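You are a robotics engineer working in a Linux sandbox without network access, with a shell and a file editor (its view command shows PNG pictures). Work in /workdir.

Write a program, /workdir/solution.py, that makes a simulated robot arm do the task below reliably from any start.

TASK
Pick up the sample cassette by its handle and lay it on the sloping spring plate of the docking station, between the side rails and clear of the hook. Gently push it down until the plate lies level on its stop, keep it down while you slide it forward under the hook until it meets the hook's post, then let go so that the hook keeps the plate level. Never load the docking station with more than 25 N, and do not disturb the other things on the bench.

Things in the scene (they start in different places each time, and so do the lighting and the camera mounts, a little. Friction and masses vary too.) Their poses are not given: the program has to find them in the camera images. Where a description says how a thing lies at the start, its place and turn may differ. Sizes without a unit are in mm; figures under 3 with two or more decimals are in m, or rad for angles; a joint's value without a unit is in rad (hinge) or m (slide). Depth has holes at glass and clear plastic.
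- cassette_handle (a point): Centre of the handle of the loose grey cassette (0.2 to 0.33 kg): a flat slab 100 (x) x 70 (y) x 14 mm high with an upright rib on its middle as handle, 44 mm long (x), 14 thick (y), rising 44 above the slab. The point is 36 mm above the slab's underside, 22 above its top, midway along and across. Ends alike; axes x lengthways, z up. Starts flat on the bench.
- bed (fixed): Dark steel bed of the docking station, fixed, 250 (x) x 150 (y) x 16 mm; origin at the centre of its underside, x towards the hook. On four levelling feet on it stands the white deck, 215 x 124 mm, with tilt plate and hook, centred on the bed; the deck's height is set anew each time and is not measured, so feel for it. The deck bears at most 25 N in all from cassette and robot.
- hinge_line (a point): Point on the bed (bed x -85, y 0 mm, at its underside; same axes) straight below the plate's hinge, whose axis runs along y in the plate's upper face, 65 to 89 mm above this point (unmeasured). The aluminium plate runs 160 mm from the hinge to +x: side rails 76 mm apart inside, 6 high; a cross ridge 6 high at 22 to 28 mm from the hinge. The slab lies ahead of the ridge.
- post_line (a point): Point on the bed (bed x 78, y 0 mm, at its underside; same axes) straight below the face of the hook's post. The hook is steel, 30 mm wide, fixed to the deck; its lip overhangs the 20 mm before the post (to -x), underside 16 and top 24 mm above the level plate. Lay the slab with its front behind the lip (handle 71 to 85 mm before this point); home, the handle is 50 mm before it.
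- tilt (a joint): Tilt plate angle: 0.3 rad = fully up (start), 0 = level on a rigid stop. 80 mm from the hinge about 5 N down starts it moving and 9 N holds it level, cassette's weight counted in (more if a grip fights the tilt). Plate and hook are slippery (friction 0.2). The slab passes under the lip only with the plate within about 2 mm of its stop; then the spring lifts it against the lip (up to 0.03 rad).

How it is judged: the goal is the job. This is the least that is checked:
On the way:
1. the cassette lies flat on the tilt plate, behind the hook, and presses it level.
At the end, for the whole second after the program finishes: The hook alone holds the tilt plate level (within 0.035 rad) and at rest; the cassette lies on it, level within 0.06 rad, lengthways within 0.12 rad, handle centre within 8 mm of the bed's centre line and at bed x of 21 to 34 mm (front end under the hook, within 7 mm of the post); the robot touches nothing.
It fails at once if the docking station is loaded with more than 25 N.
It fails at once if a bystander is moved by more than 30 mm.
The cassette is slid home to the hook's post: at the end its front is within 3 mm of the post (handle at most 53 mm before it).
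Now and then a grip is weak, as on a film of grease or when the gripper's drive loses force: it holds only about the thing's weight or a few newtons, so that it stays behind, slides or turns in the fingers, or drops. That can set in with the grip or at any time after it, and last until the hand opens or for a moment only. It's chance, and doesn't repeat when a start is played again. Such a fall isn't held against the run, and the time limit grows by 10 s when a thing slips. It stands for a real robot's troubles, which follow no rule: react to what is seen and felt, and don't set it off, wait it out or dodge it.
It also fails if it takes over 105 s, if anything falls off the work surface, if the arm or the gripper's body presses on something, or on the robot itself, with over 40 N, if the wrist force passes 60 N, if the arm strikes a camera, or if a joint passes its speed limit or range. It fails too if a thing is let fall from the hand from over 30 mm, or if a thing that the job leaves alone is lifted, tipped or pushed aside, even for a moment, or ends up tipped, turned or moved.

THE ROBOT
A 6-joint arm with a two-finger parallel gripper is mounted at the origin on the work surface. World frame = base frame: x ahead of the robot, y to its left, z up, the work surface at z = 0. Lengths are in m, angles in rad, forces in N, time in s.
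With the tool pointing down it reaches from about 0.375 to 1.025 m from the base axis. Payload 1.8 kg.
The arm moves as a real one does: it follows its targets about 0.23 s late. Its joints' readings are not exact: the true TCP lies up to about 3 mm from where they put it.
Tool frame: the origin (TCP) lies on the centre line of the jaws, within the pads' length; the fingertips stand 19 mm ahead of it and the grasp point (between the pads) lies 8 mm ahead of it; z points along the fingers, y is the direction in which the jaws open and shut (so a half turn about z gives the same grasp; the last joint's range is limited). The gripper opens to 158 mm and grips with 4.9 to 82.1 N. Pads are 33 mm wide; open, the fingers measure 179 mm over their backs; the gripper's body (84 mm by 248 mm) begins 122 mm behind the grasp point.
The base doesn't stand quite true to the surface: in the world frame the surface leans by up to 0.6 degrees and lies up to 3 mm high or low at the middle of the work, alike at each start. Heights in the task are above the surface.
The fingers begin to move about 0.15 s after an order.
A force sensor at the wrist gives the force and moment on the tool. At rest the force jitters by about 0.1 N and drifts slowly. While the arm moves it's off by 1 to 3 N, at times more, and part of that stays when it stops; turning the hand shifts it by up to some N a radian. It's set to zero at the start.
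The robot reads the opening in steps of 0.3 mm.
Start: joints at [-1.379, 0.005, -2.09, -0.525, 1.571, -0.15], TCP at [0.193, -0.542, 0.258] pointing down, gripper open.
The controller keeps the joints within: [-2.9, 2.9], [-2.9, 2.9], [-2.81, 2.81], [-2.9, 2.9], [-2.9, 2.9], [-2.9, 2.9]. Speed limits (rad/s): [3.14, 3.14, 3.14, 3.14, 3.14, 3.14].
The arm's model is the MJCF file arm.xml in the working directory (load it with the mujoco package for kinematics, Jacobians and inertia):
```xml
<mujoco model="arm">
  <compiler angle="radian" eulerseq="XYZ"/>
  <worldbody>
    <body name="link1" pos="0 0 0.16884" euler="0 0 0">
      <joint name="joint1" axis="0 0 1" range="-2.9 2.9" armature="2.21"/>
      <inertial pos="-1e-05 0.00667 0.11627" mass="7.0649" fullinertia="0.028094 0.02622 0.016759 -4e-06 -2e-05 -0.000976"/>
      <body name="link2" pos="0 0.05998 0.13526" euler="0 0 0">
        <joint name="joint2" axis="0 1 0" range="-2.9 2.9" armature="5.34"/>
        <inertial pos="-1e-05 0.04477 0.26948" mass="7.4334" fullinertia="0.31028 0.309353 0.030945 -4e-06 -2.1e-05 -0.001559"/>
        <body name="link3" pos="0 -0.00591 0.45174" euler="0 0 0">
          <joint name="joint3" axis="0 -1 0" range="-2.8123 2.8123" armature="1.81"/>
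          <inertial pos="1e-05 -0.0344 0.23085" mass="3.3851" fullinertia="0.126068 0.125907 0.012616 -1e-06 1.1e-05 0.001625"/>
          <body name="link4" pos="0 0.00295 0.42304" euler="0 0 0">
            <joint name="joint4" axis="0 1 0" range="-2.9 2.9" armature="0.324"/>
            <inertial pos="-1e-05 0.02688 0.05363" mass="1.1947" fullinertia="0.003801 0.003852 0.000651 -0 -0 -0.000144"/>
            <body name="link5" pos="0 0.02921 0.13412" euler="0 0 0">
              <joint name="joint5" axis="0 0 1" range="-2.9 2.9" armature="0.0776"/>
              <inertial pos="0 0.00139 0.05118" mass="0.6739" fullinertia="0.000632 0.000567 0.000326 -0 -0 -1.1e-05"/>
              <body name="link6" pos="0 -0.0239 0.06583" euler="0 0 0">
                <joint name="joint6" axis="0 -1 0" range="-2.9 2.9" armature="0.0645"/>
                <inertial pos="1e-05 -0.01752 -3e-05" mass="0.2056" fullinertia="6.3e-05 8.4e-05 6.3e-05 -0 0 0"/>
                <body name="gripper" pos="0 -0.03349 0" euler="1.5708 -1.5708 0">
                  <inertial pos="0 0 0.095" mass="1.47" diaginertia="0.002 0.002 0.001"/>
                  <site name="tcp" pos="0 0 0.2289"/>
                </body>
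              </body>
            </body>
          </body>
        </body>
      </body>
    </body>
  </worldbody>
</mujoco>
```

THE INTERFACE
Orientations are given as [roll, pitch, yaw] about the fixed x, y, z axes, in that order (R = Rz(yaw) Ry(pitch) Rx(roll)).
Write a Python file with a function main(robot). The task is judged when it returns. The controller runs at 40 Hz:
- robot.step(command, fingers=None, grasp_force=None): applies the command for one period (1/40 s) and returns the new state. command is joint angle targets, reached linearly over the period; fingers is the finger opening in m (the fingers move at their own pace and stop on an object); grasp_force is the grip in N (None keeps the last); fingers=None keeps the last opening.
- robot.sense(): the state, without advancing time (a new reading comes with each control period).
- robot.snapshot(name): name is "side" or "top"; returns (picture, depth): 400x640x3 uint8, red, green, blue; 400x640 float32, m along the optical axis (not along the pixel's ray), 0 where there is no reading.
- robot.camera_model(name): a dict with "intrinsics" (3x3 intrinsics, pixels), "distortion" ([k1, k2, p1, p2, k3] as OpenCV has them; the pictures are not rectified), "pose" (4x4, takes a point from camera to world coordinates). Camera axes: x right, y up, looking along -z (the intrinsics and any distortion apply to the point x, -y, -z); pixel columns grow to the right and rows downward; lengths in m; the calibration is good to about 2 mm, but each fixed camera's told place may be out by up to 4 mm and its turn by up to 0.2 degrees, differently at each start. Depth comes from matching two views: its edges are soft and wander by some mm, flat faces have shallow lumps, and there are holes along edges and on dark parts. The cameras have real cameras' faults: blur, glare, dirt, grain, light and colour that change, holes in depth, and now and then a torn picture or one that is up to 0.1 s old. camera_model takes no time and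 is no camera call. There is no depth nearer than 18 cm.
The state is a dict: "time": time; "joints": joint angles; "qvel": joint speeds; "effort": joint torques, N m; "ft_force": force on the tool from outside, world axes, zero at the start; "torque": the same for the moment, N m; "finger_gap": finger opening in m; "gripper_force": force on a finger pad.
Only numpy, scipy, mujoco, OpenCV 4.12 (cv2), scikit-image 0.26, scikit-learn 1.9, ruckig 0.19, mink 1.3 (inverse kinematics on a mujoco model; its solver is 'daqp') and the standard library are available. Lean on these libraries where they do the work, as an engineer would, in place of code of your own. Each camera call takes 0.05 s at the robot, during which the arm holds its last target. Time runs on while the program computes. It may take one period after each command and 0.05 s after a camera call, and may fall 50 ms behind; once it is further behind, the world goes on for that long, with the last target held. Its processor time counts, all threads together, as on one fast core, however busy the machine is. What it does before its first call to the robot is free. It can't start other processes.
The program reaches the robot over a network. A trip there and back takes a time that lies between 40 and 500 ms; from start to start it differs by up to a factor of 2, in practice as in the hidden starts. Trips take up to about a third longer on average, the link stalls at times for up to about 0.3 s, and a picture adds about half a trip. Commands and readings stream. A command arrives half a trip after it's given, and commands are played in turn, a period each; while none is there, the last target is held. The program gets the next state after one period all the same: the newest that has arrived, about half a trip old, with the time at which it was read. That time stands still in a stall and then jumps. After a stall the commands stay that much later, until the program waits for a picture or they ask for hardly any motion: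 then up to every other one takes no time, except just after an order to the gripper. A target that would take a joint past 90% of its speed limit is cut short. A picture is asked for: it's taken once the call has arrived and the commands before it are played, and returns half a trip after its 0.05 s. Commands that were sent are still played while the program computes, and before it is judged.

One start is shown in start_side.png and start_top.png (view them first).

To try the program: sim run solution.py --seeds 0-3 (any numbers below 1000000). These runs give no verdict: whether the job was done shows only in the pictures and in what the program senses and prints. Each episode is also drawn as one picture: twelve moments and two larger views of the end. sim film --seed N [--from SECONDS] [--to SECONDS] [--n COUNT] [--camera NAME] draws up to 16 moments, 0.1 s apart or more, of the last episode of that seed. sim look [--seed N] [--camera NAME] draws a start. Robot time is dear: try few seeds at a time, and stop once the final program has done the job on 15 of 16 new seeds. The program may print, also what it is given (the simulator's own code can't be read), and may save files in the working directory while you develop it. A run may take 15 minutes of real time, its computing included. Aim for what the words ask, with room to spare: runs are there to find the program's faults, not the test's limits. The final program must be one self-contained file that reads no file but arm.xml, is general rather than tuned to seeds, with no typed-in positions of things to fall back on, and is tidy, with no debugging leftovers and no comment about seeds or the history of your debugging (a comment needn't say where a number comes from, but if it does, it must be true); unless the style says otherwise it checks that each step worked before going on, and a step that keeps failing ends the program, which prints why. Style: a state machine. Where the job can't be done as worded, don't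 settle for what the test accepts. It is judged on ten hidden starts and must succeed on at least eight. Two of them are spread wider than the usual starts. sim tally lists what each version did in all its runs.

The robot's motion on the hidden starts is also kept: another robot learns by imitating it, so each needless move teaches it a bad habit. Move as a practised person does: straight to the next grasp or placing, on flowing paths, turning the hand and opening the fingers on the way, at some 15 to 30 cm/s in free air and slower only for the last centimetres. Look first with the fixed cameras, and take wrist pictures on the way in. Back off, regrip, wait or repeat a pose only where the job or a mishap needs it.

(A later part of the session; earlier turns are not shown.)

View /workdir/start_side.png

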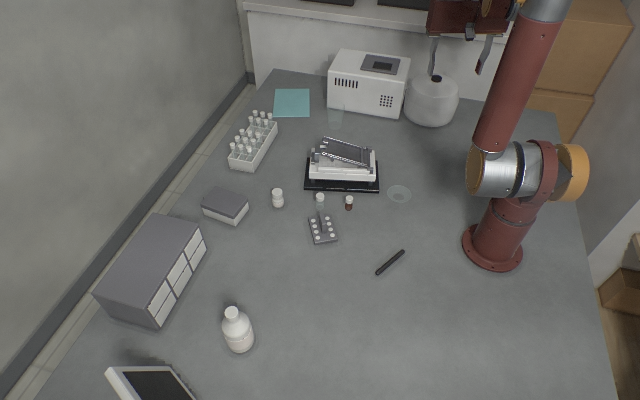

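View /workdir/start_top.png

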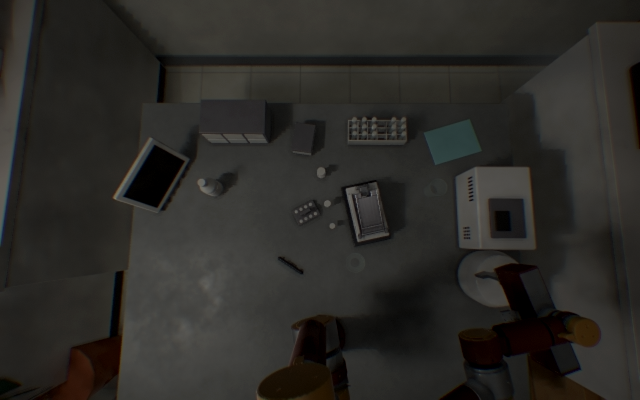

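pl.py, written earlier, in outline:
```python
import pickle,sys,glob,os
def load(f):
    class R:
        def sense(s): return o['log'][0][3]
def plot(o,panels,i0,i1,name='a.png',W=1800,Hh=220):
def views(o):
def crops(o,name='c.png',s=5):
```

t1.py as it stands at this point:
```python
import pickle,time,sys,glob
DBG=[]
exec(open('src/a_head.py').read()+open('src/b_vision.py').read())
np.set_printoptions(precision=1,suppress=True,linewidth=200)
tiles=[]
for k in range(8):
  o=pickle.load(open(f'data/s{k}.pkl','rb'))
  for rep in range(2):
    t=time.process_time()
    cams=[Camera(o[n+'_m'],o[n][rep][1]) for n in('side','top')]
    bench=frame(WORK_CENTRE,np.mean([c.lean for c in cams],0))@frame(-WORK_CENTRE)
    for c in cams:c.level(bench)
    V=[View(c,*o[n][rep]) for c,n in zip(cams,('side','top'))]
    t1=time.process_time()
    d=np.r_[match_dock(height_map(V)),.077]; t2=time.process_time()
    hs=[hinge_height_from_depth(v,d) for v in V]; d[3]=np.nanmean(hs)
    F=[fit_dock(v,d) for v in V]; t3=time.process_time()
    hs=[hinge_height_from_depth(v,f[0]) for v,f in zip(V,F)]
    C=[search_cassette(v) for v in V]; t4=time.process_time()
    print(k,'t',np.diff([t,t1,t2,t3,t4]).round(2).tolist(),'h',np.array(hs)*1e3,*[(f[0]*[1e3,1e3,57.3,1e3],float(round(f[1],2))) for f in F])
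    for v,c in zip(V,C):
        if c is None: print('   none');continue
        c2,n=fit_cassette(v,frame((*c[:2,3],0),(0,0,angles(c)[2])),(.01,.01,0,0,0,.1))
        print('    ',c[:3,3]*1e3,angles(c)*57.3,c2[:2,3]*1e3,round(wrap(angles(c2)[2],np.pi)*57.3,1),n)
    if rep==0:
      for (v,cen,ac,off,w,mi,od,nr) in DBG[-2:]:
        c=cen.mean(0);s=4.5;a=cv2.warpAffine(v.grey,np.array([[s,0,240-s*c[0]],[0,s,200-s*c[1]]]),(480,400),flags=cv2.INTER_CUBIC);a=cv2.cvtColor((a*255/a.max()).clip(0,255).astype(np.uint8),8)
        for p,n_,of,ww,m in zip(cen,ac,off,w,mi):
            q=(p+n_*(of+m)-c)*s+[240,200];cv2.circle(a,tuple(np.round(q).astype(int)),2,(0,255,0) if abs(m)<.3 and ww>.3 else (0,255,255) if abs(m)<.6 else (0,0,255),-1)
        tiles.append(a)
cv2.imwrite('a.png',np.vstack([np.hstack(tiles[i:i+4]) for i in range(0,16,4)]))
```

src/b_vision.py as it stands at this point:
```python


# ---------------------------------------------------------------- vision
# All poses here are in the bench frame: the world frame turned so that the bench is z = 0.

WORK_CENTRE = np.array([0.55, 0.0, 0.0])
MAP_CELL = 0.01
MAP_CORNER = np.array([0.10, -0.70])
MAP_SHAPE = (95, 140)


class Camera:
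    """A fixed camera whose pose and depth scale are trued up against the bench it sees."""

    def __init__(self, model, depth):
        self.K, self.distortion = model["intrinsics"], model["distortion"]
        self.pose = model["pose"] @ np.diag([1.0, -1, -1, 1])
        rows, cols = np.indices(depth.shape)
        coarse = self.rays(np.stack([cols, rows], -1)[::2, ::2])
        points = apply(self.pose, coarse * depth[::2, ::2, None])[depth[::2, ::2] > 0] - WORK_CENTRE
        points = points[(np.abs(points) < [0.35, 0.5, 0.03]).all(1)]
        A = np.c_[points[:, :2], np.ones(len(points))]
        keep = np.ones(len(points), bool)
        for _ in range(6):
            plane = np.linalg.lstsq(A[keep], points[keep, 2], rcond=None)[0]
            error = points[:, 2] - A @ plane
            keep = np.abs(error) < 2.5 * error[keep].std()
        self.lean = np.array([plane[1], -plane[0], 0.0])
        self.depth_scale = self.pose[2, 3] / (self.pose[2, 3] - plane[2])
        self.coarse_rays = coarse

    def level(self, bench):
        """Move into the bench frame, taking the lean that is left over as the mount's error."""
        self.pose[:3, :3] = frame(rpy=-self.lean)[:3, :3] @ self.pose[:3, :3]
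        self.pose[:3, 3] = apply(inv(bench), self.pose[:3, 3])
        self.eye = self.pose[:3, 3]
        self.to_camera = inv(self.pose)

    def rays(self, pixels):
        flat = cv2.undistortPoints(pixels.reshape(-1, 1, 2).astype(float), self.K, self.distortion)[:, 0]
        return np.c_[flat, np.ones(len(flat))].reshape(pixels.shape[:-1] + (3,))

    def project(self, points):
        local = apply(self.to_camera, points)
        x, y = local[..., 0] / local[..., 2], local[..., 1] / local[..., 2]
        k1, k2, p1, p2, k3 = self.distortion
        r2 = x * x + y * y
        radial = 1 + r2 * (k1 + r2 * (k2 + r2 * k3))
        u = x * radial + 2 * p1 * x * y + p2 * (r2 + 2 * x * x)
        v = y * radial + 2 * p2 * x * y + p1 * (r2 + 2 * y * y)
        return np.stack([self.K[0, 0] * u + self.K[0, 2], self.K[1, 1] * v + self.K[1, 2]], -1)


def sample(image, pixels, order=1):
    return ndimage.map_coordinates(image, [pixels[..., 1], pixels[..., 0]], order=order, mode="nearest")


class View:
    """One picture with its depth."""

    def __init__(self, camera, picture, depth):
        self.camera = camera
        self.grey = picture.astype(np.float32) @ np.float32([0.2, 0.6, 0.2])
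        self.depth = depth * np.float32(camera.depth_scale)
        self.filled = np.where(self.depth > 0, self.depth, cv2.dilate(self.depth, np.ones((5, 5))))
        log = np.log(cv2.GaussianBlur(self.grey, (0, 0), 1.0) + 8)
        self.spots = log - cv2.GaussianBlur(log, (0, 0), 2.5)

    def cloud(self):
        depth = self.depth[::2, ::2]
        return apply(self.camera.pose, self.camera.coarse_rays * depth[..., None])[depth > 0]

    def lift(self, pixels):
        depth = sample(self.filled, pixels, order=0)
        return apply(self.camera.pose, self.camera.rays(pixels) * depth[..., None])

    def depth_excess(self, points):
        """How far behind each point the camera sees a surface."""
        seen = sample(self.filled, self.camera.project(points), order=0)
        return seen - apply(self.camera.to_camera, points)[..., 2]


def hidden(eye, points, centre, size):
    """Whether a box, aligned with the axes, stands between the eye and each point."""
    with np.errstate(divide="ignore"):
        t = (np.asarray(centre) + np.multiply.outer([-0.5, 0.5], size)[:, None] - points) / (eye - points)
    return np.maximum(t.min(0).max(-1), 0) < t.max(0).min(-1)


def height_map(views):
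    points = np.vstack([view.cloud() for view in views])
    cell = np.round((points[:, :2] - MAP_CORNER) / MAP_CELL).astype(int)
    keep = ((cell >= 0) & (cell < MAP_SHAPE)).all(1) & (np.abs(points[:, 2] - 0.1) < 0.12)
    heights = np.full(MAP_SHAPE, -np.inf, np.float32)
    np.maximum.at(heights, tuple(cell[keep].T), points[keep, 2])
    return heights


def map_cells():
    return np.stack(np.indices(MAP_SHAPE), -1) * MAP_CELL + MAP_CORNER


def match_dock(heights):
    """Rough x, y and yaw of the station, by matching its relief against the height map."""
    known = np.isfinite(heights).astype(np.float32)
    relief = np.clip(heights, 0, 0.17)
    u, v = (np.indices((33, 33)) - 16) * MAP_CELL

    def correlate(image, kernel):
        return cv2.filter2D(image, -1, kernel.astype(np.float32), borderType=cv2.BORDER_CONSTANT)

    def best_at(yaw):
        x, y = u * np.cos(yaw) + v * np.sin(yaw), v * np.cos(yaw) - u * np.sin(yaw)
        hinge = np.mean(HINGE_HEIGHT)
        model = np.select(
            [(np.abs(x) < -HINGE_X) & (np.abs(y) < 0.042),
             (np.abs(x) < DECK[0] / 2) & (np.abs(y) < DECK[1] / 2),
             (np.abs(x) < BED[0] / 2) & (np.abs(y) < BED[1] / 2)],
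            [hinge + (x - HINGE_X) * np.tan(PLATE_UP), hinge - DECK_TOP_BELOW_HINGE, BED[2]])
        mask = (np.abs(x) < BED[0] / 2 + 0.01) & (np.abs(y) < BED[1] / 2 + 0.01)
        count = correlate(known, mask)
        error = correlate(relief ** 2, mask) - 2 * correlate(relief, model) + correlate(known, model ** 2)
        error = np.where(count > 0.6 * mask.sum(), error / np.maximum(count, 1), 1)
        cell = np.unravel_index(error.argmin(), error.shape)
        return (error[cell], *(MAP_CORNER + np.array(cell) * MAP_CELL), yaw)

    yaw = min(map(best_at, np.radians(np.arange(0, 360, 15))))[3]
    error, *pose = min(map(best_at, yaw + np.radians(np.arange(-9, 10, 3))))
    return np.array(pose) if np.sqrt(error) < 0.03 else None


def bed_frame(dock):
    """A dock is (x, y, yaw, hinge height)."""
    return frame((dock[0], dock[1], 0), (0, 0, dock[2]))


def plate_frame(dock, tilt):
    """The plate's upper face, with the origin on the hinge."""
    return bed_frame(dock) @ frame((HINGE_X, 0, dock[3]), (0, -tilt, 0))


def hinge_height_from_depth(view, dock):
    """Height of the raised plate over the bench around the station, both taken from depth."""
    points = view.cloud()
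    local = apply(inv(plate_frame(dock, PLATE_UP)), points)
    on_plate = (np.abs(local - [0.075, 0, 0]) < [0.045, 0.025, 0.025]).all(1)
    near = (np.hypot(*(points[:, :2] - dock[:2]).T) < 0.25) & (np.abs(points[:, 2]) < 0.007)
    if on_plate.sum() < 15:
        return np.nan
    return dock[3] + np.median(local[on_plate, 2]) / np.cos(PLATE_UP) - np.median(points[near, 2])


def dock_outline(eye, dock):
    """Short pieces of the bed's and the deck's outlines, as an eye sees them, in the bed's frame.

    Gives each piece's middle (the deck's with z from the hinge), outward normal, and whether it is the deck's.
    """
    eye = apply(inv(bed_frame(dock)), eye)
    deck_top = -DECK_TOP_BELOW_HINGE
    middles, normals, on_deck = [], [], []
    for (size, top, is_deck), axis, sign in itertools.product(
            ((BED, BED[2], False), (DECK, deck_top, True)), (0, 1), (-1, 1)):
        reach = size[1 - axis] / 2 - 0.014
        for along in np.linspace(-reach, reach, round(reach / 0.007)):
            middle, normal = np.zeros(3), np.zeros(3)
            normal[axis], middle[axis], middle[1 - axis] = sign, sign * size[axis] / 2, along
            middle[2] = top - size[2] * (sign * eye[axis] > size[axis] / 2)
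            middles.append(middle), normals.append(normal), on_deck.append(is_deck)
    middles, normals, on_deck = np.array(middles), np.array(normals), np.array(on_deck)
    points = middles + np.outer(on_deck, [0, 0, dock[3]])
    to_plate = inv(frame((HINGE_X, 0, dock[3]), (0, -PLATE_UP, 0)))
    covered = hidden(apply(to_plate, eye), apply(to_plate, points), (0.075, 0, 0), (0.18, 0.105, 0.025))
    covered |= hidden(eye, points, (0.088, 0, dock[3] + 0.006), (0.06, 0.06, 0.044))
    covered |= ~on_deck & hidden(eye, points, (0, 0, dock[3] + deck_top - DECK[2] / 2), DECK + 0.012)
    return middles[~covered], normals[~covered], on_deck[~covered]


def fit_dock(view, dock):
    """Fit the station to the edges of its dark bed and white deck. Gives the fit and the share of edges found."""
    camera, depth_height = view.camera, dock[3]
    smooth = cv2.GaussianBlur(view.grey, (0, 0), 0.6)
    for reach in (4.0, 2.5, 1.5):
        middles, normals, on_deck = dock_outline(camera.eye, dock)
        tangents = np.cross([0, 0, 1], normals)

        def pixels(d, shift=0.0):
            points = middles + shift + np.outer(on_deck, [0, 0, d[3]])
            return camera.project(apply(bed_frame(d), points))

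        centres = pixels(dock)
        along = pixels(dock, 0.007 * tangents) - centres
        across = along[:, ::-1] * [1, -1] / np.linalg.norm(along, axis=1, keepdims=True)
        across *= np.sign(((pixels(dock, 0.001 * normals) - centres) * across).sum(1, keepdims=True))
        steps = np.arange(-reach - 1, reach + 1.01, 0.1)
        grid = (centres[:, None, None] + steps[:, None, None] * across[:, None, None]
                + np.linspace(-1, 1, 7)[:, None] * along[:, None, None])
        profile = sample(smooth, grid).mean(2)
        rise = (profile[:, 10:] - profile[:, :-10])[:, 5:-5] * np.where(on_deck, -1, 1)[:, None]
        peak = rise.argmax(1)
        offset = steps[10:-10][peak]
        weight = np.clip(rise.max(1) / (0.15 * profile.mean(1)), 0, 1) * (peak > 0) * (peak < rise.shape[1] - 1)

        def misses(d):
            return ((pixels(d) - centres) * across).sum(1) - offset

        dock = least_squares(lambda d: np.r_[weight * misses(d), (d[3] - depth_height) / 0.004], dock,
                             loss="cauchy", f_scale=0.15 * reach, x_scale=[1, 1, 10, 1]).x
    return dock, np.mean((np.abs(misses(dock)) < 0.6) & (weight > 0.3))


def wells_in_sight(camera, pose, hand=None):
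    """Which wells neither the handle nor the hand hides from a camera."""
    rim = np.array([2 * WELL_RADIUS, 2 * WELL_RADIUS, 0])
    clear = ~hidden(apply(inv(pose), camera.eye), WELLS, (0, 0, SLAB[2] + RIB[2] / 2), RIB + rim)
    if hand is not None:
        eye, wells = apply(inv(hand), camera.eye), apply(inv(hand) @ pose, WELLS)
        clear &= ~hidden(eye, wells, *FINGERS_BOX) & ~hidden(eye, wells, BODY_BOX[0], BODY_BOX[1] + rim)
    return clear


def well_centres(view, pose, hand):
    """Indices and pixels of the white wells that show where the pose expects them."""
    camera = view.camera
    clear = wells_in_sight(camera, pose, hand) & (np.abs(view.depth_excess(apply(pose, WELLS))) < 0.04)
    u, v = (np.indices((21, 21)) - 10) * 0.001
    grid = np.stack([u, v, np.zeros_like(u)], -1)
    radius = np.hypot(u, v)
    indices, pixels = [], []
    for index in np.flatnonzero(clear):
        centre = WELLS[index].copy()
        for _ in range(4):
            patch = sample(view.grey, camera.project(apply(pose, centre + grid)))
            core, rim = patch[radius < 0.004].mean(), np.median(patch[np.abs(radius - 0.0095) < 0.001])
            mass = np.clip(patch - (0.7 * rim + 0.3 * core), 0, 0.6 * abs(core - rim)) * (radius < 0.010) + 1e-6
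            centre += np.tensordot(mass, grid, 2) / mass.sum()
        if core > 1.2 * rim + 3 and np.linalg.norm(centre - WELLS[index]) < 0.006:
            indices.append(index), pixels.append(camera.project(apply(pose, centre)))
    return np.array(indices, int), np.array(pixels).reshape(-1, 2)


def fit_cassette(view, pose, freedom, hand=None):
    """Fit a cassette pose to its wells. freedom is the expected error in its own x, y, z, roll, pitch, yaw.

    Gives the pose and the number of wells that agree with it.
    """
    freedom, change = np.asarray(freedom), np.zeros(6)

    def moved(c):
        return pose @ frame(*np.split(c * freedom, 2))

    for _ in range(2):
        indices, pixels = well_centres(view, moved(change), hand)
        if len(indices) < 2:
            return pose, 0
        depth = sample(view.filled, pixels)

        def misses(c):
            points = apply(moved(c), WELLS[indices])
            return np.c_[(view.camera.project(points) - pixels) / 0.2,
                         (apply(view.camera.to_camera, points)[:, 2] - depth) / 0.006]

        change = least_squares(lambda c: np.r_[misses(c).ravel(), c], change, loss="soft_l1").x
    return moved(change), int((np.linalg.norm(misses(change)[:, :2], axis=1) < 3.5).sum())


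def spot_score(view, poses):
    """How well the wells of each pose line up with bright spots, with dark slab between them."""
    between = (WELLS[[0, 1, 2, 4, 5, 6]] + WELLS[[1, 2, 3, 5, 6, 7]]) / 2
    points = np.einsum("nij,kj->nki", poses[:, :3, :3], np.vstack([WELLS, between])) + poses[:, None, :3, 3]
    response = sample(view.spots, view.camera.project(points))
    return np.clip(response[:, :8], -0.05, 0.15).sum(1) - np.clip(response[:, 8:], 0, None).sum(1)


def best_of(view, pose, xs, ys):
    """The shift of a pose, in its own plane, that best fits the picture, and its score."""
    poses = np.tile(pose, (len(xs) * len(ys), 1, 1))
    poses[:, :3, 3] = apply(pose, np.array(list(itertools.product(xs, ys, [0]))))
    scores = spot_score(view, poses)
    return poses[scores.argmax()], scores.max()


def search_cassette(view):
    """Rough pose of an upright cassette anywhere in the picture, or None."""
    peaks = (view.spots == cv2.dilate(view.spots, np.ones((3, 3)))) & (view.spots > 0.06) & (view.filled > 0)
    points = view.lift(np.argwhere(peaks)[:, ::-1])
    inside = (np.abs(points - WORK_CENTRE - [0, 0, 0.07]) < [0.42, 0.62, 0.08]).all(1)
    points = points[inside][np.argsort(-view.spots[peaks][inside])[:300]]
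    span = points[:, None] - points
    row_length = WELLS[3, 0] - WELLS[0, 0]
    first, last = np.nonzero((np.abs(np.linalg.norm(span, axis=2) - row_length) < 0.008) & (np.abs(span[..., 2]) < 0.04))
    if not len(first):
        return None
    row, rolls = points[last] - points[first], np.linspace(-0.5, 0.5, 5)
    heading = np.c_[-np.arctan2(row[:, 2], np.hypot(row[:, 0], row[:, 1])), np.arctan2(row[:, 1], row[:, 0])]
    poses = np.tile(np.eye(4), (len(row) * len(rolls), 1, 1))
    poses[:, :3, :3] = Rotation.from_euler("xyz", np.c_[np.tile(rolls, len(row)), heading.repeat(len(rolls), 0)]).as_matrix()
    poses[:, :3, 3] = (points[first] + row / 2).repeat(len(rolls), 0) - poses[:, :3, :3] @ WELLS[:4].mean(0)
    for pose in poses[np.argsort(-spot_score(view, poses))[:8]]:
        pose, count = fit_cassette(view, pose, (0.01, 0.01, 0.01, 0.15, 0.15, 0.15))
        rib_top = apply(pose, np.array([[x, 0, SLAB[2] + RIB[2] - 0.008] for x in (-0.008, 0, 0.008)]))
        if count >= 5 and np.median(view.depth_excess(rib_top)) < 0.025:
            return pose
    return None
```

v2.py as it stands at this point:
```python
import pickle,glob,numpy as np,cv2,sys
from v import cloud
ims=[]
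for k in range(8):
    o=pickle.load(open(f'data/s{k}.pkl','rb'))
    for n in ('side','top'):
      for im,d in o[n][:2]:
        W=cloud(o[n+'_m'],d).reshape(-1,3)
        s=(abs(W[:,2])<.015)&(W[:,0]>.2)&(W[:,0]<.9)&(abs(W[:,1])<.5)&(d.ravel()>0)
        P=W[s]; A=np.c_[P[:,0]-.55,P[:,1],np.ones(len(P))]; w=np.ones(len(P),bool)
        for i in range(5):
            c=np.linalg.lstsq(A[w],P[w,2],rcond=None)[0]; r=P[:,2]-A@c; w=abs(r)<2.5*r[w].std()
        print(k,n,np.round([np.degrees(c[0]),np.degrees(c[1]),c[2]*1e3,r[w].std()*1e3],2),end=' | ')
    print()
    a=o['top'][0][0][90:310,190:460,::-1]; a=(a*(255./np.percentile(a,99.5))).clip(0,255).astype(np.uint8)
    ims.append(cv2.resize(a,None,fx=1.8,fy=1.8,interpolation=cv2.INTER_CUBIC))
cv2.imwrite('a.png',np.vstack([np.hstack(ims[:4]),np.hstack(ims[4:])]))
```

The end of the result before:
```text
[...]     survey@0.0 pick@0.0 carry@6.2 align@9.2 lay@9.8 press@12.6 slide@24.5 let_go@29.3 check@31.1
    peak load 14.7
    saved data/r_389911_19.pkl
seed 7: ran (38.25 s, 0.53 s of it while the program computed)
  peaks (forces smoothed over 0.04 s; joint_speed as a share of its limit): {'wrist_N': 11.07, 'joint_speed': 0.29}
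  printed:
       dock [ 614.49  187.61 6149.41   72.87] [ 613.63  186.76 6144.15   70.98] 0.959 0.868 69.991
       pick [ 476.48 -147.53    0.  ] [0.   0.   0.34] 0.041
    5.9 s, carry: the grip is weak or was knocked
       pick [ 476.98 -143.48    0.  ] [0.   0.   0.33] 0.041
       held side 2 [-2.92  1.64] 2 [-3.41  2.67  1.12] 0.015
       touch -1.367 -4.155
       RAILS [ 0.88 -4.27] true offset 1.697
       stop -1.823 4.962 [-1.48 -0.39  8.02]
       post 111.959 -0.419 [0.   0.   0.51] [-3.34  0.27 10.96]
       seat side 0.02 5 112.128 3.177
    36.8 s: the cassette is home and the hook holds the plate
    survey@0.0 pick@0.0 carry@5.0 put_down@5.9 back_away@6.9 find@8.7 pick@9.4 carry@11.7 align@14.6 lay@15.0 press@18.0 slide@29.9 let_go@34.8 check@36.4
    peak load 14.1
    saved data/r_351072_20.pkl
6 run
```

```bash
cd /workdir; cat > t5.py <<'E'
from pl import *
np.set_printoptions(precision=2,suppress=True,linewidth=200)
o=load('data/r_375172_18.pkl'); i0=int(np.argmax(o['tag']=='carry'))-30
plot(o,[('z',o['P'][:,2,3]*1e3),('F',o['F']),('gap,gf',np.c_[np.minimum(o['gap']*1e3,50),o['gf']])],i0,i0+620,'a1.png')
o=load('data/r_389911_19.pkl'); L=o['log']
i0=np.flatnonzero(o['tag']=='probe')[-1]-20
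qc=np.array([l[1] for l in L]); q=np.array([l[3]['joints'] for l in L]);sh=np.vstack([qc[:1].repeat(18,0),qc[:-18]])
plot(o,[('y meas, cmd',np.c_[o['P'][:,1,3],o['C'][:,1,3]]*1e3),('F',o['F']),('T',o['T']),('qcmd 1 5 6',(qc-qc[i0])[:,[0,4,5]]*1e3),('err 1 5 6',(sh-q)[:,[0,4,5]]*1e3)],i0,i0+420,'a.png')
crops(load('data/r_367428_16.pkl'))
E
python t5.py
```

View /workdir/a1.png

View /workdir/a.png

View /workdir/c.png

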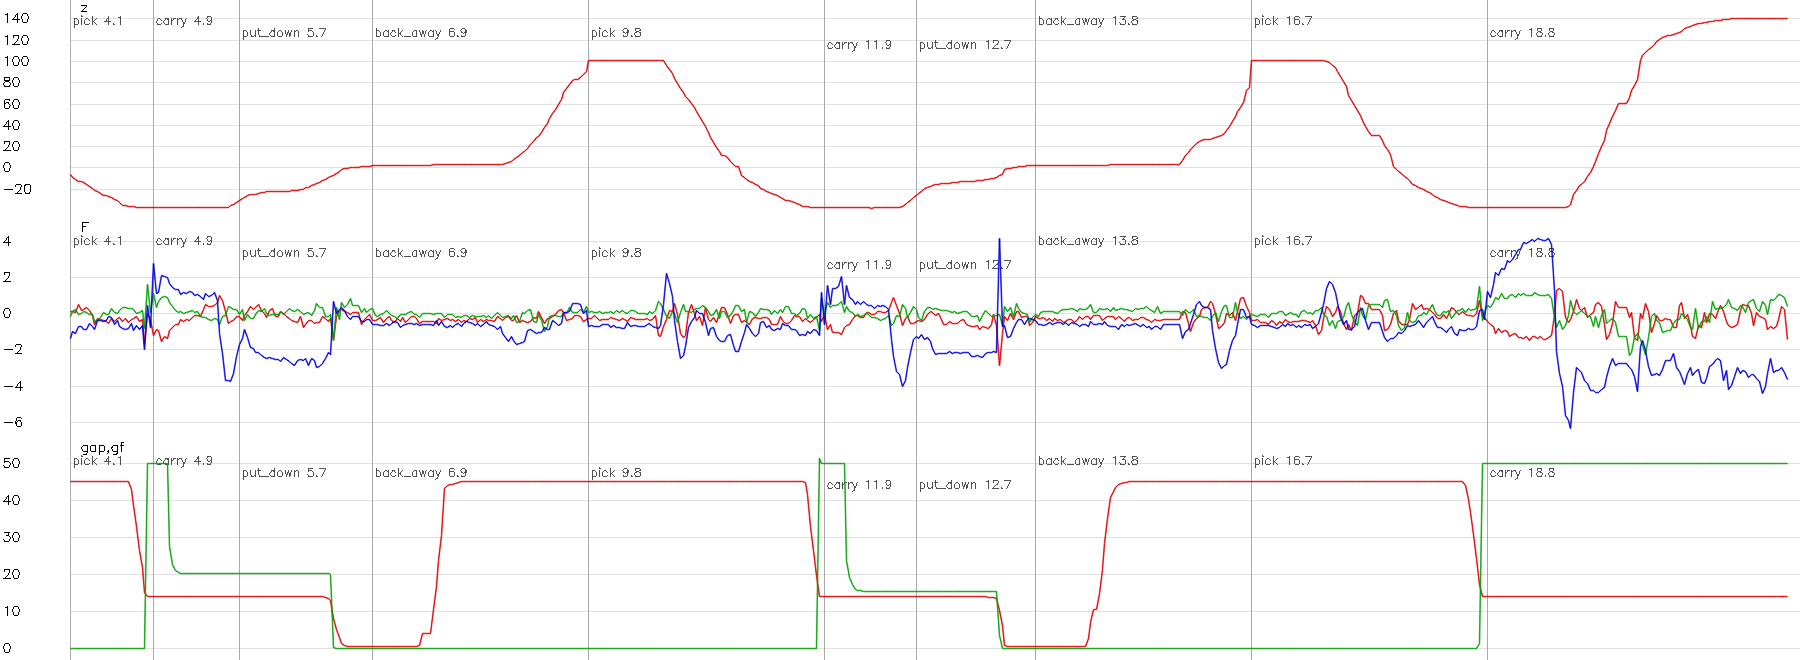

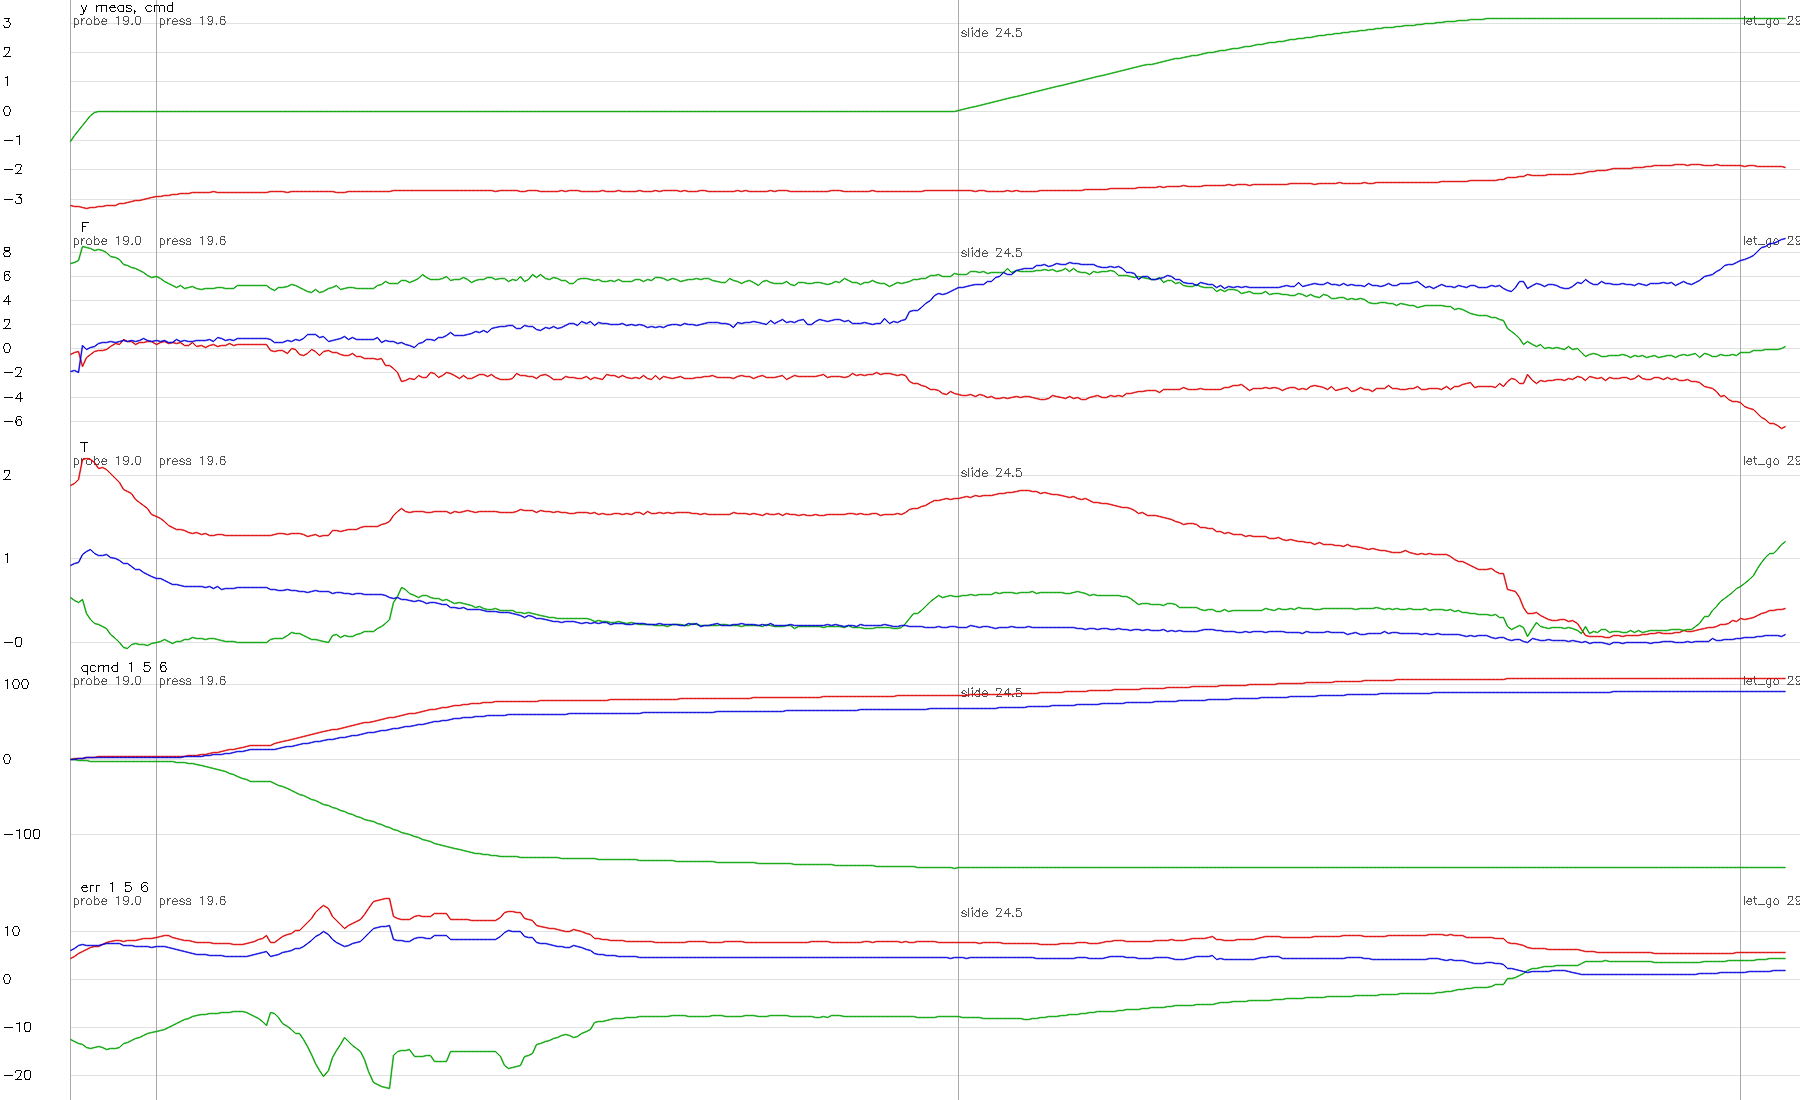

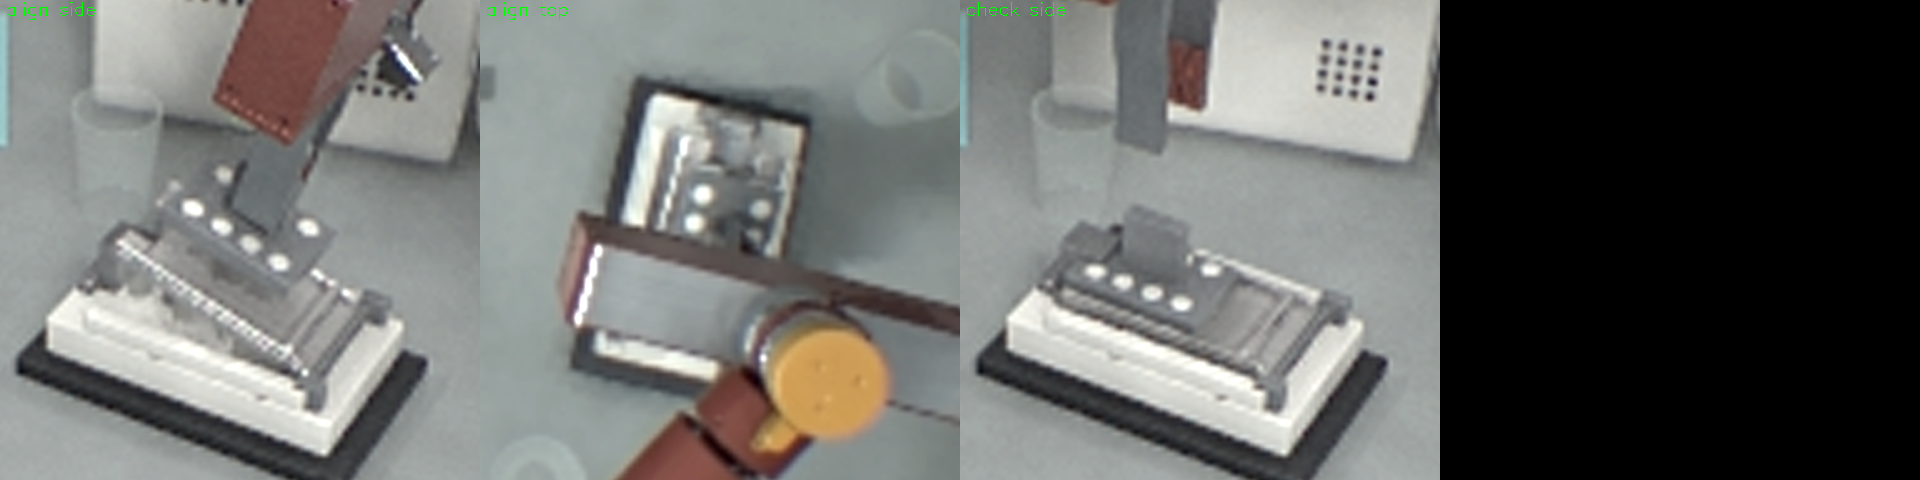

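```bash
cd /workdir; cat > t6.py <<'E'
from pl import *
np.set_printoptions(precision=2,suppress=True,linewidth=200)
T=[]
for f in sorted(glob.glob('data/r_*.pkl'),key=os.path.getmtime):
    o=load(f); N=o['notes']
    if 'dock0' not in N: continue
    for tag,n,i,v,p,st in views(o):
        if tag!='align': continue
        hand=bed_frame(N['F'][n])@inv(bed_frame(N['dock0']))@o['arm'].forward(st['joints']); ex=hand@inv(N['hold0'])
        sh=np.arange(-.012,.0121,.002); r,sc=best_of(v,ex,sh,sh)
        c,k=fit_cassette(v,r,(.01,.01,0,0,.003,.003),hand)
        print(f,n,(inv(ex)@r)[:2,3]*1e3,round(sc,2),k,wells_in_sight(v.camera,r,hand)*1,v.depth_excess(apply(r,WELLS))*1e3,well_centres(v,r,hand)[0])
        cc=v.camera.project(ex[:3,3]); s=8; A=np.array([[s,0,200-s*cc[0]],[0,s,200-s*cc[1]]])
        a=cv2.warpAffine(v.grey,A,(400,400),flags=cv2.INTER_CUBIC); a=cv2.cvtColor((a*255/a.max()).clip(0,255).astype(np.uint8),8)
        b=cv2.cvtColor((cv2.warpAffine(v.spots,A,(400,400),flags=cv2.INTER_CUBIC)*400+128).clip(0,255).astype(np.uint8),8)
        for P,col in ((ex,(0,0,255)),(r,(0,255,0))):
            for q in v.camera.project(apply(P,WELLS)): cv2.circle(a,tuple(((q-cc)*s+200).astype(int)),2,col,-1)
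        T+=[a,b]
while len(T)%4:T.append(T[0]*0)
cv2.imwrite('c.png',np.vstack([np.hstack(T[i:i+4]) for i in range(0,len(T),4)]))
E
python t6.py
```

View /workdir/c.png

```text
data/r_353494_15.pkl side [2. 0.] 0.86 5 [1 0 0 0 1 1 1 1] [ 16.24 -52.17 -57.81  -2.45  -4.57   2.88   4.29   4.84] [0 4 5 6 7]
data/r_367428_16.pkl side [ 4. 12.] 0.89 0 [1 0 0 0 1 1 1 1] [ -0.94 -43.58 -38.36  -4.44  -3.58   4.73   0.07  -5.05] [0]
data/r_367428_16.pkl top [6. 2.] 0.59 2 [0 0 0 1 0 0 0 1] [-261.09 -223.74  -20.92    0.83 -261.82 -223.68    5.76    2.42] [3 7]
data/r_362158_17.pkl top [4. 2.] 0.71 3 [0 0 1 1 0 0 0 1] [  11.38   -0.11   -5.94   -1.51 -159.41  -57.3   -10.69    4.76] [2 3 7]
data/r_375172_18.pkl side [0. 6.] 0.88 4 [0 0 0 0 1 1 1 1] [-175.75 -218.24 -216.96    5.65   -4.02    5.      2.59    2.93] [4 5 6 7]
data/r_375172_18.pkl top [2. 0.] 0.51 2 [0 0 0 1 0 0 0 1] [-262.96 -202.82   -3.17    5.23 -260.5  -188.23  -25.63   -0.6 ] [3 7]
data/r_389911_19.pkl side [2. 4.] 0.95 5 [1 0 0 0 1 1 1 1] [ -0.4  -38.3  -46.44   3.22   1.13  -6.51  -2.93   2.59] [0 4 5 6 7]
data/r_351072_20.pkl side [-4.  4.] 0.75 2 [1 0 0 0 1 0 0 0] [  -3.02  -13.58  -70.57 -250.     -3.82   -2.45   -2.84   -6.21] [0 4]
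```

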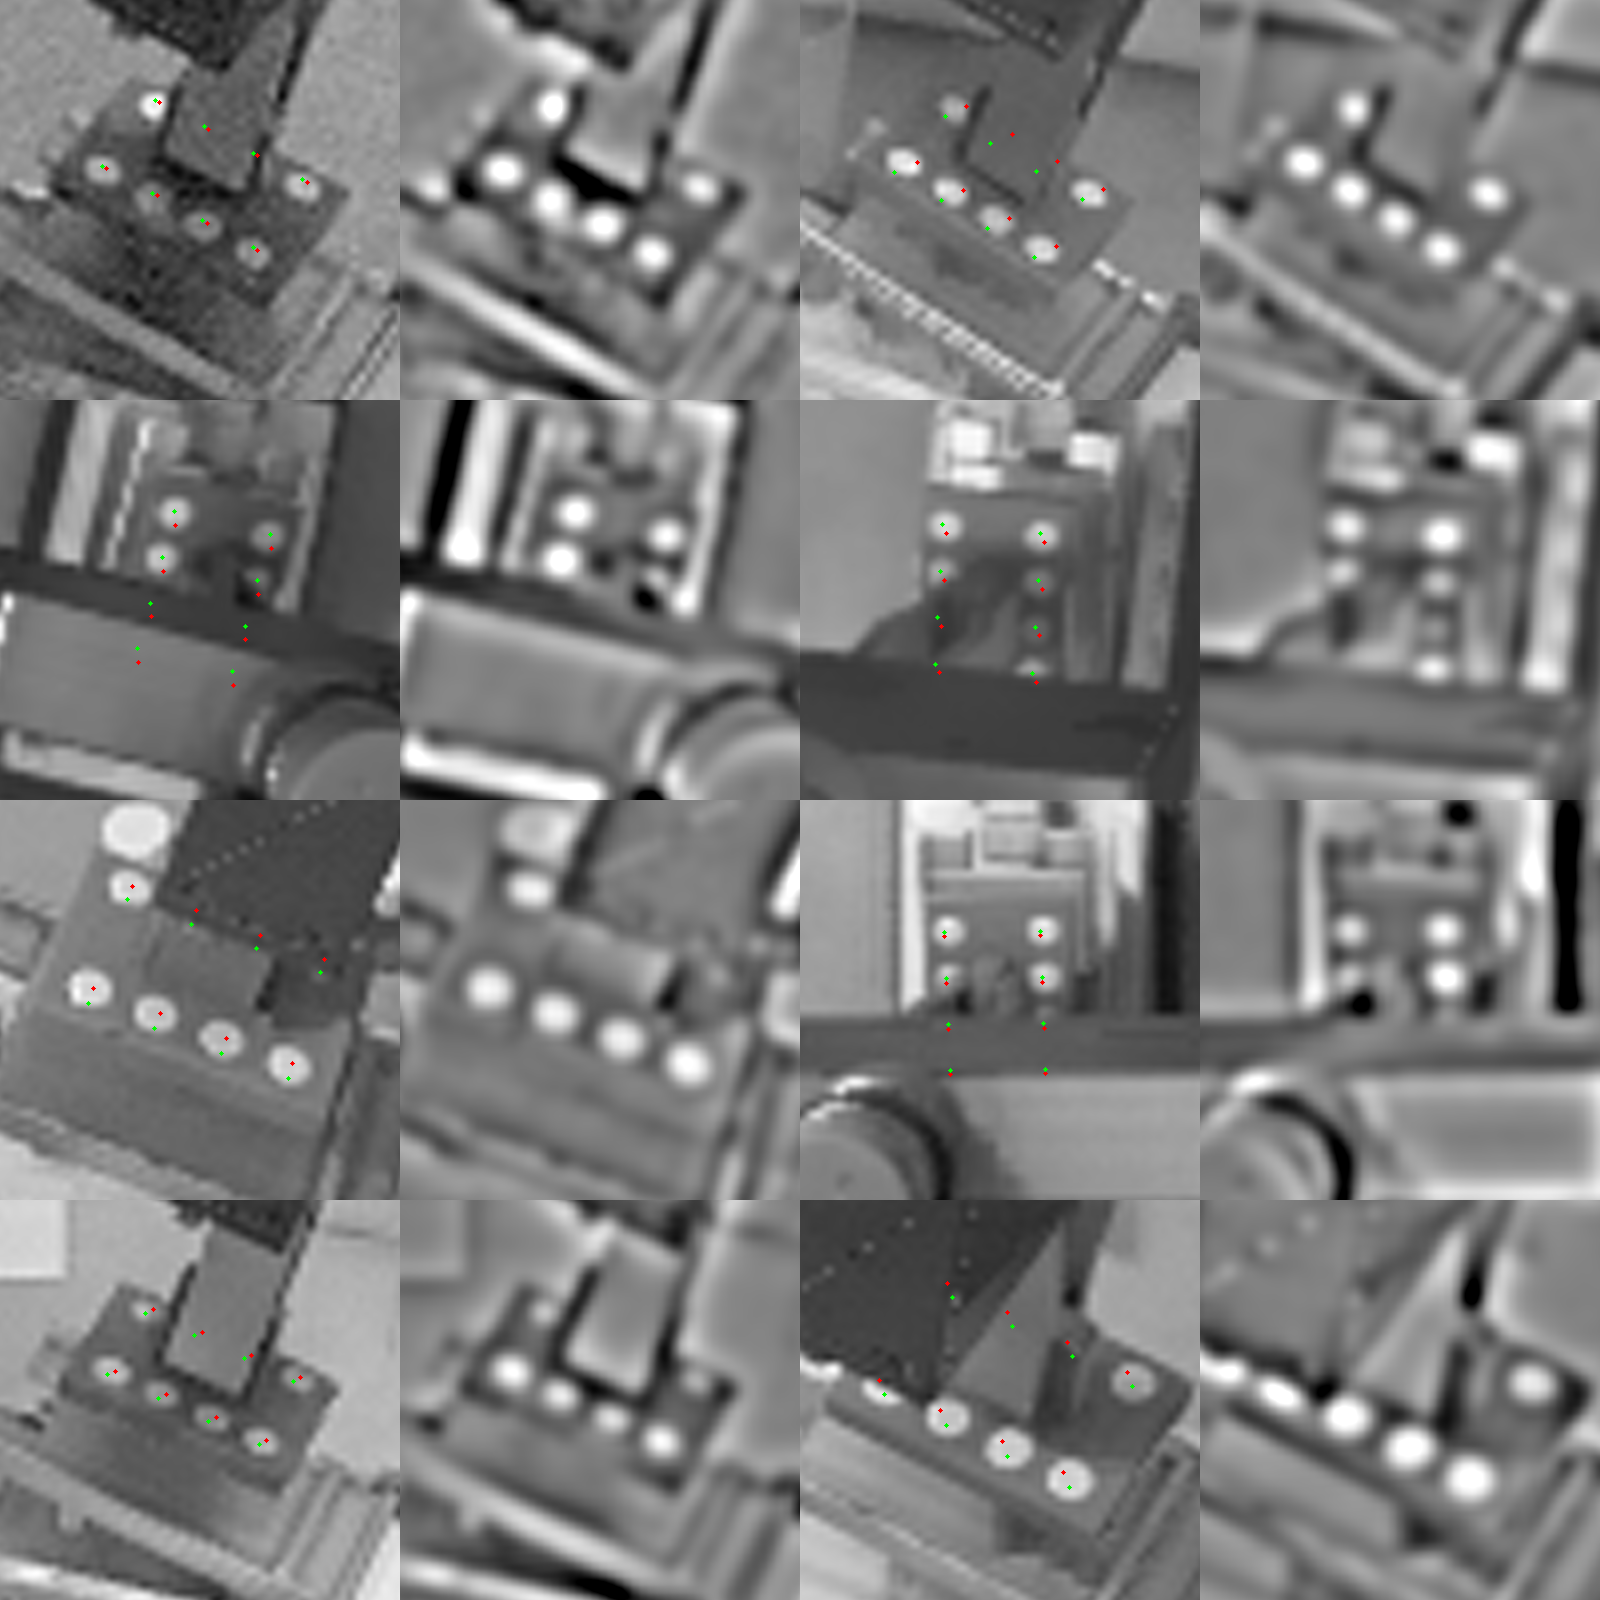

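```bash
cd /workdir; python - <<'E'
s=open('src/b_vision.py').read()
s=s.replace('''def spot_score(view, poses):
    """How well the wells of each pose line up with bright spots, with dark slab between them."""''','''def spot_score(view, poses, wells=slice(None)):
    """How well the wells of each pose line up with bright spots, with dark slab between them."""''')
s=s.replace('''    response = sample(view.spots, view.camera.project(points))
    return np.clip(response[:, :8], -0.05, 0.15).sum(1) - np.clip(response[:, 8:], 0, None).sum(1)
''','''    response = np.tanh(sample(view.spots, view.camera.project(points)) / 0.25)
    return response[:, :8][:, wells].sum(1) - 0.5 * np.clip(response[:, 8:], 0, None).sum(1)
''')
s=s.replace("def best_of(view, pose, xs, ys):","def best_of(view, pose, xs, ys, hand=None):").replace("scores = spot_score(view, poses)\n","scores = spot_score(view, poses, wells_in_sight(view.camera, pose, hand))\n")
open('src/b_vision.py','w').write(s)
E
sed -i 's/best_of(v,ex,sh,sh)/best_of(v,ex,sh,sh,hand)/; s/print(f,n,/print(f,n,(inv(ex)@c)[:2,3]*1e3,/' t6.py; python t6.py
cat > t7.py <<'E'
from pl import *
np.set_printoptions(precision=2,suppress=True,linewidth=200)
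for f in sorted(glob.glob('data/r_*.pkl'),key=os.path.getmtime)[2:]:
    o=load(f); N=o['notes']; VV=views(o)
    tag,n,i,v,p,st=[x for x in VV if x[1]=='side'][-1]
    d=N['F'][0] if isinstance(N['F'],list) else N['F']['side']
    j=np.flatnonzero(np.isin(o['tag'],['slide']))[-1]
    P=plate_frame(d,.014); r,sc=best_of(v,P,np.arange(.074,.118,.002),np.arange(-.004,.0041,.002))
    out=[(inv(P)@fit_cassette(v,r,fr)[0])[:3,3]*1e3 for fr in ((.01,.01,0,0,0,.03),)]
    r=P@frame(((inv(P)@r)[0,3],o['P'][j,1,3],0)); c,k=fit_cassette(v,r,(.01,0,.01,0,0.01,.03))
    r2=P@frame((r[0,3]*0+(inv(P)@r)[0,3],0,-.001)); c2,k=fit_cassette(v,r2,(.01,.0015,.0015,0,0.01,.03))
    s=search_cassette(v)
    print(f,d[:2],'y free',out,'hand y',round(o['P'][j,1,3]*1e3,1),'z free',(inv(P)@c)[:3,3]*1e3,'both',(inv(P)@c2)[:3,3]*1e3,k,None if s is None else (inv(P)@s)[:3,3]*1e3)
cams={n:v.camera for _,n,_,v,_,_ in VV}
hold=frame((0,0,.041))
for yaw in(-.35,0,.35):
  print('yaw',yaw)
  for x in(.36,.44,.52,.6,.68):
    row=''
    for y in(.36,.28,.2,.12,-.12,-.2,-.28,-.36):
        for nd in(.03,.3):
            c=plate_frame([x,y,yaw,.077],.3)@frame((.135,0,.035),(0,nd,0))@frame((-.05,0,0))
            row+='%d%d '%tuple(wells_in_sight(cams[n],c,c@hold).sum() for n in('side','top'))
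        row+='| '
    print(x,row)
E
python t7.py;  OMP_NUM_THREADS=1 python - <<'E'
from pl import *
for k in range(8):
  o=pickle.load(open(f'data/s{k}.pkl','rb'))
  for n in ('side','top'):
    for p in o[n]:
        c=Camera(o[n+'_m'],p[1]); c.level(np.eye(4)); s=search_cassette(View(c,*p)); print(k,n,None if s is None else (s[:3,3]*1e3).round(),end=';')
  print()
E
```

```text
data/r_353494_15.pkl side [0.87 2.56] [2. 2.] 4.16 5 [1 0 0 0 1 1 1 1] [ -1.06 -50.9  -56.54  -8.13  -3.3   -1.02   5.56   3.51] [0 4 5 6 7]
data/r_367428_16.pkl side [3.8  5.37] [4. 6.] 4.24 5 [1 0 0 0 1 1 1 1] [  1.34 -47.44 -50.33  -7.09  -0.44   3.53  -0.84  -6.26] [0 4 5 6 7]
data/r_367428_16.pkl top [5.81 2.84] [6. 4.] 1.59 2 [0 0 0 1 0 0 0 1] [-261.14 -207.74  -20.97   -3.75 -261.87 -227.72    5.71   -2.78] [3 7]
data/r_362158_17.pkl top [3.93 1.33] [4. 0.] 2.17 3 [0 0 1 1 0 0 0 1] [  11.36   -0.13   -0.12   -1.53 -156.89  -57.32  -10.7     0.13] [2 3 7]
data/r_375172_18.pkl side [1.47 0.81] [2. 2.] 3.26 4 [0 0 0 0 1 1 1 1] [-213.8  -221.02 -220.44    9.33   -4.97    4.89    0.04    0.62] [4 5 6 7]
data/r_375172_18.pkl top [ 3.22 -1.3 ] [ 2. -4.] 1.4 2 [0 0 0 1 0 0 0 1] [-263.5  -205.      2.1     0.33 -264.21 -186.81  -26.48   -1.35] [3 7]
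data/r_389911_19.pkl side [1.69 1.18] [2. 2.] 3.44 5 [1 0 0 0 1 1 1 1] [ -1.77 -39.79 -49.91   4.6   -0.24  -7.88   0.45   0.56] [0 4 5 6 7]
data/r_351072_20.pkl side [-2.92  1.64] [-4.  2.] 1.58 2 [1 0 0 0 1 0 0 0] [  -4.29  -44.53  -85.27 -251.27   -7.46   -2.46   -4.1   -12.01] [0 4]
data/r_351367_12.pkl [0.45 0.26] y free [array([112.17,   5.19,   0.  ])] hand y -0.1 z free [112.57  -0.11  -7.81] both [112.28   3.89  -1.9 ] 5 [112.27   4.66  -1.43]
data/r_351367_13.pkl [0.45 0.26] y free [array([112.09,   1.98,  -0.  ])] hand y 0.2 z free [112.22   0.22  -2.63] both [112.18   0.82  -1.71] 5 [113.96  32.39 -14.09]
data/r_360853_14.pkl [ 0.53 -0.28] y free [array([110.76,   2.06,   0.  ])] hand y -1.2 z free [112.22  -1.23  -2.73] both [111.32   0.76  -1.07] 5 None
data/r_353494_15.pkl [ 0.57 -0.13] y free [array([110.51,  -0.29,   0.  ])] hand y -2.6 z free [111.72  -2.56  -2.35] both [110.94  -1.08  -0.91] 5 [111.44  -2.25  -2.68]
data/r_367428_16.pkl [ 0.47 -0.24] y free [array([110.39,   2.19,   0.  ])] hand y -1.2 z free [111.92  -1.21  -2.93] both [111.26   0.27  -1.65] 5 [111.47  -0.12  -2.2 ]
data/r_362158_17.pkl [0.39 0.29] y free [array([111.97,   2.99,   0.  ])] hand y 1.3 z free [112.61   1.28  -2.95] both [112.46   1.68  -2.19] 5 [112.71   1.86  -2.64]
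data/r_375172_18.pkl [0.48 0.18] y free [array([112.17,   2.11,   0.  ])] hand y 0.1 z free [112.79   0.08  -2.62] both [112.52   0.94  -1.48] 5 [112.16   1.9   -1.21]
data/r_389911_19.pkl [ 0.57 -0.2 ] y free [array([111.13,   0.02,  -0.  ])] hand y -1.9 z free [111.76  -1.86  -1.55] both [111.26  -0.36  -0.36] 5 [110.97  -0.22  -0.4 ]
data/r_351072_20.pkl [0.61 0.19] y free [array([111.94,   3.25,   0.  ])] hand y 1.3 z free [113.54   1.33  -3.06] both [113.23   1.67  -2.45] 5 [113.91   1.31  -3.5 ]
yaw -0.35
0.36 04 20 | 03 30 | 03 30 | 03 50 | 52 50 | 52 50 | 52 50 | 52 50 | 
0.44 03 30 | 03 40 | 03 40 | 22 40 | 52 50 | 52 50 | 50 52 | 50 52 | 
0.52 22 40 | 22 40 | 22 50 | 22 50 | 50 52 | 50 52 | 50 52 | 50 52 | 
0.6 22 50 | 32 50 | 32 50 | 30 52 | 50 52 | 50 52 | 50 53 | 50 53 | 
0.68 30 52 | 30 52 | 30 52 | 40 52 | 40 54 | 50 54 | 50 53 | 50 53 | 
yaw 0
0.36 23 00 | 23 00 | 23 00 | 53 40 | 53 60 | 53 60 | 53 60 | 53 60 | 
0.44 02 20 | 02 20 | 02 20 | 42 50 | 62 50 | 62 50 | 62 50 | 62 50 | 
0.52 00 30 | 00 30 | 00 30 | 40 50 | 60 50 | 60 50 | 60 50 | 60 50 | 
0.6 00 42 | 00 42 | 00 42 | 40 52 | 50 52 | 50 52 | 60 52 | 60 52 | 
0.68 20 43 | 20 43 | 20 43 | 50 53 | 50 53 | 50 53 | 50 53 | 50 53 | 
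yaw 0.35
0.36 32 00 | 42 00 | 52 20 | 52 50 | 53 50 | 53 50 | 53 50 | 54 50 | 
0.44 30 02 | 30 02 | 52 40 | 52 40 | 52 50 | 53 50 | 53 50 | 53 50 | 
0.52 20 02 | 20 02 | 50 42 | 50 42 | 52 50 | 52 50 | 52 50 | 52 50 | 
0.6 00 23 | 00 23 | 50 42 | 50 42 | 50 62 | 52 60 | 52 60 | 52 60 | 
0.68 00 33 | 00 53 | 40 54 | 40 54 | 50 62 | 50 62 | 50 62 | 50 62 | 
0 side [534. 314.   2.];0 side [532. 315.   4.];0 side [534. 313.   3.];0 top [535. 313.  -0.];0 top [536. 312.  -3.];0 top [535. 312.  -1.];
1 side [564. -96.  -1.];1 side [564. -97.  -1.];1 side [563. -96.  -0.];1 top [556. -96.   1.];1 top [556. -96.  -1.];1 top [556. -96.  -2.];
2 side [548. 141.   3.];2 side [548. 140.   2.];2 top [548. 136.  -0.];2 top [546. 136.  -1.];
3 side [ 622. -310.   -4.];3 side [ 621. -307.   -1.];3 top [ 620. -311.   -2.];3 top [ 621. -311.   -1.];
4 side [475. 285.   3.];4 side [474. 285.   3.];4 top [475. 282.  -0.];4 top [474. 284.  -1.];
5 side [ 580. -166.    2.];5 side [ 580. -166.    2.];5 top [ 578. -170.   -0.];5 top [ 578. -169.   -1.];
6 side [570. 202.   2.];6 side [570. 202.   2.];6 top [568. 195.  -2.];6 top [567. 197.  -2.];
7 side [ 471. -149.    1.];7 side [ 472. -151.    1.];7 top [ 468. -152.   -1.];7 top [ 467. -156.   -1.];
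```

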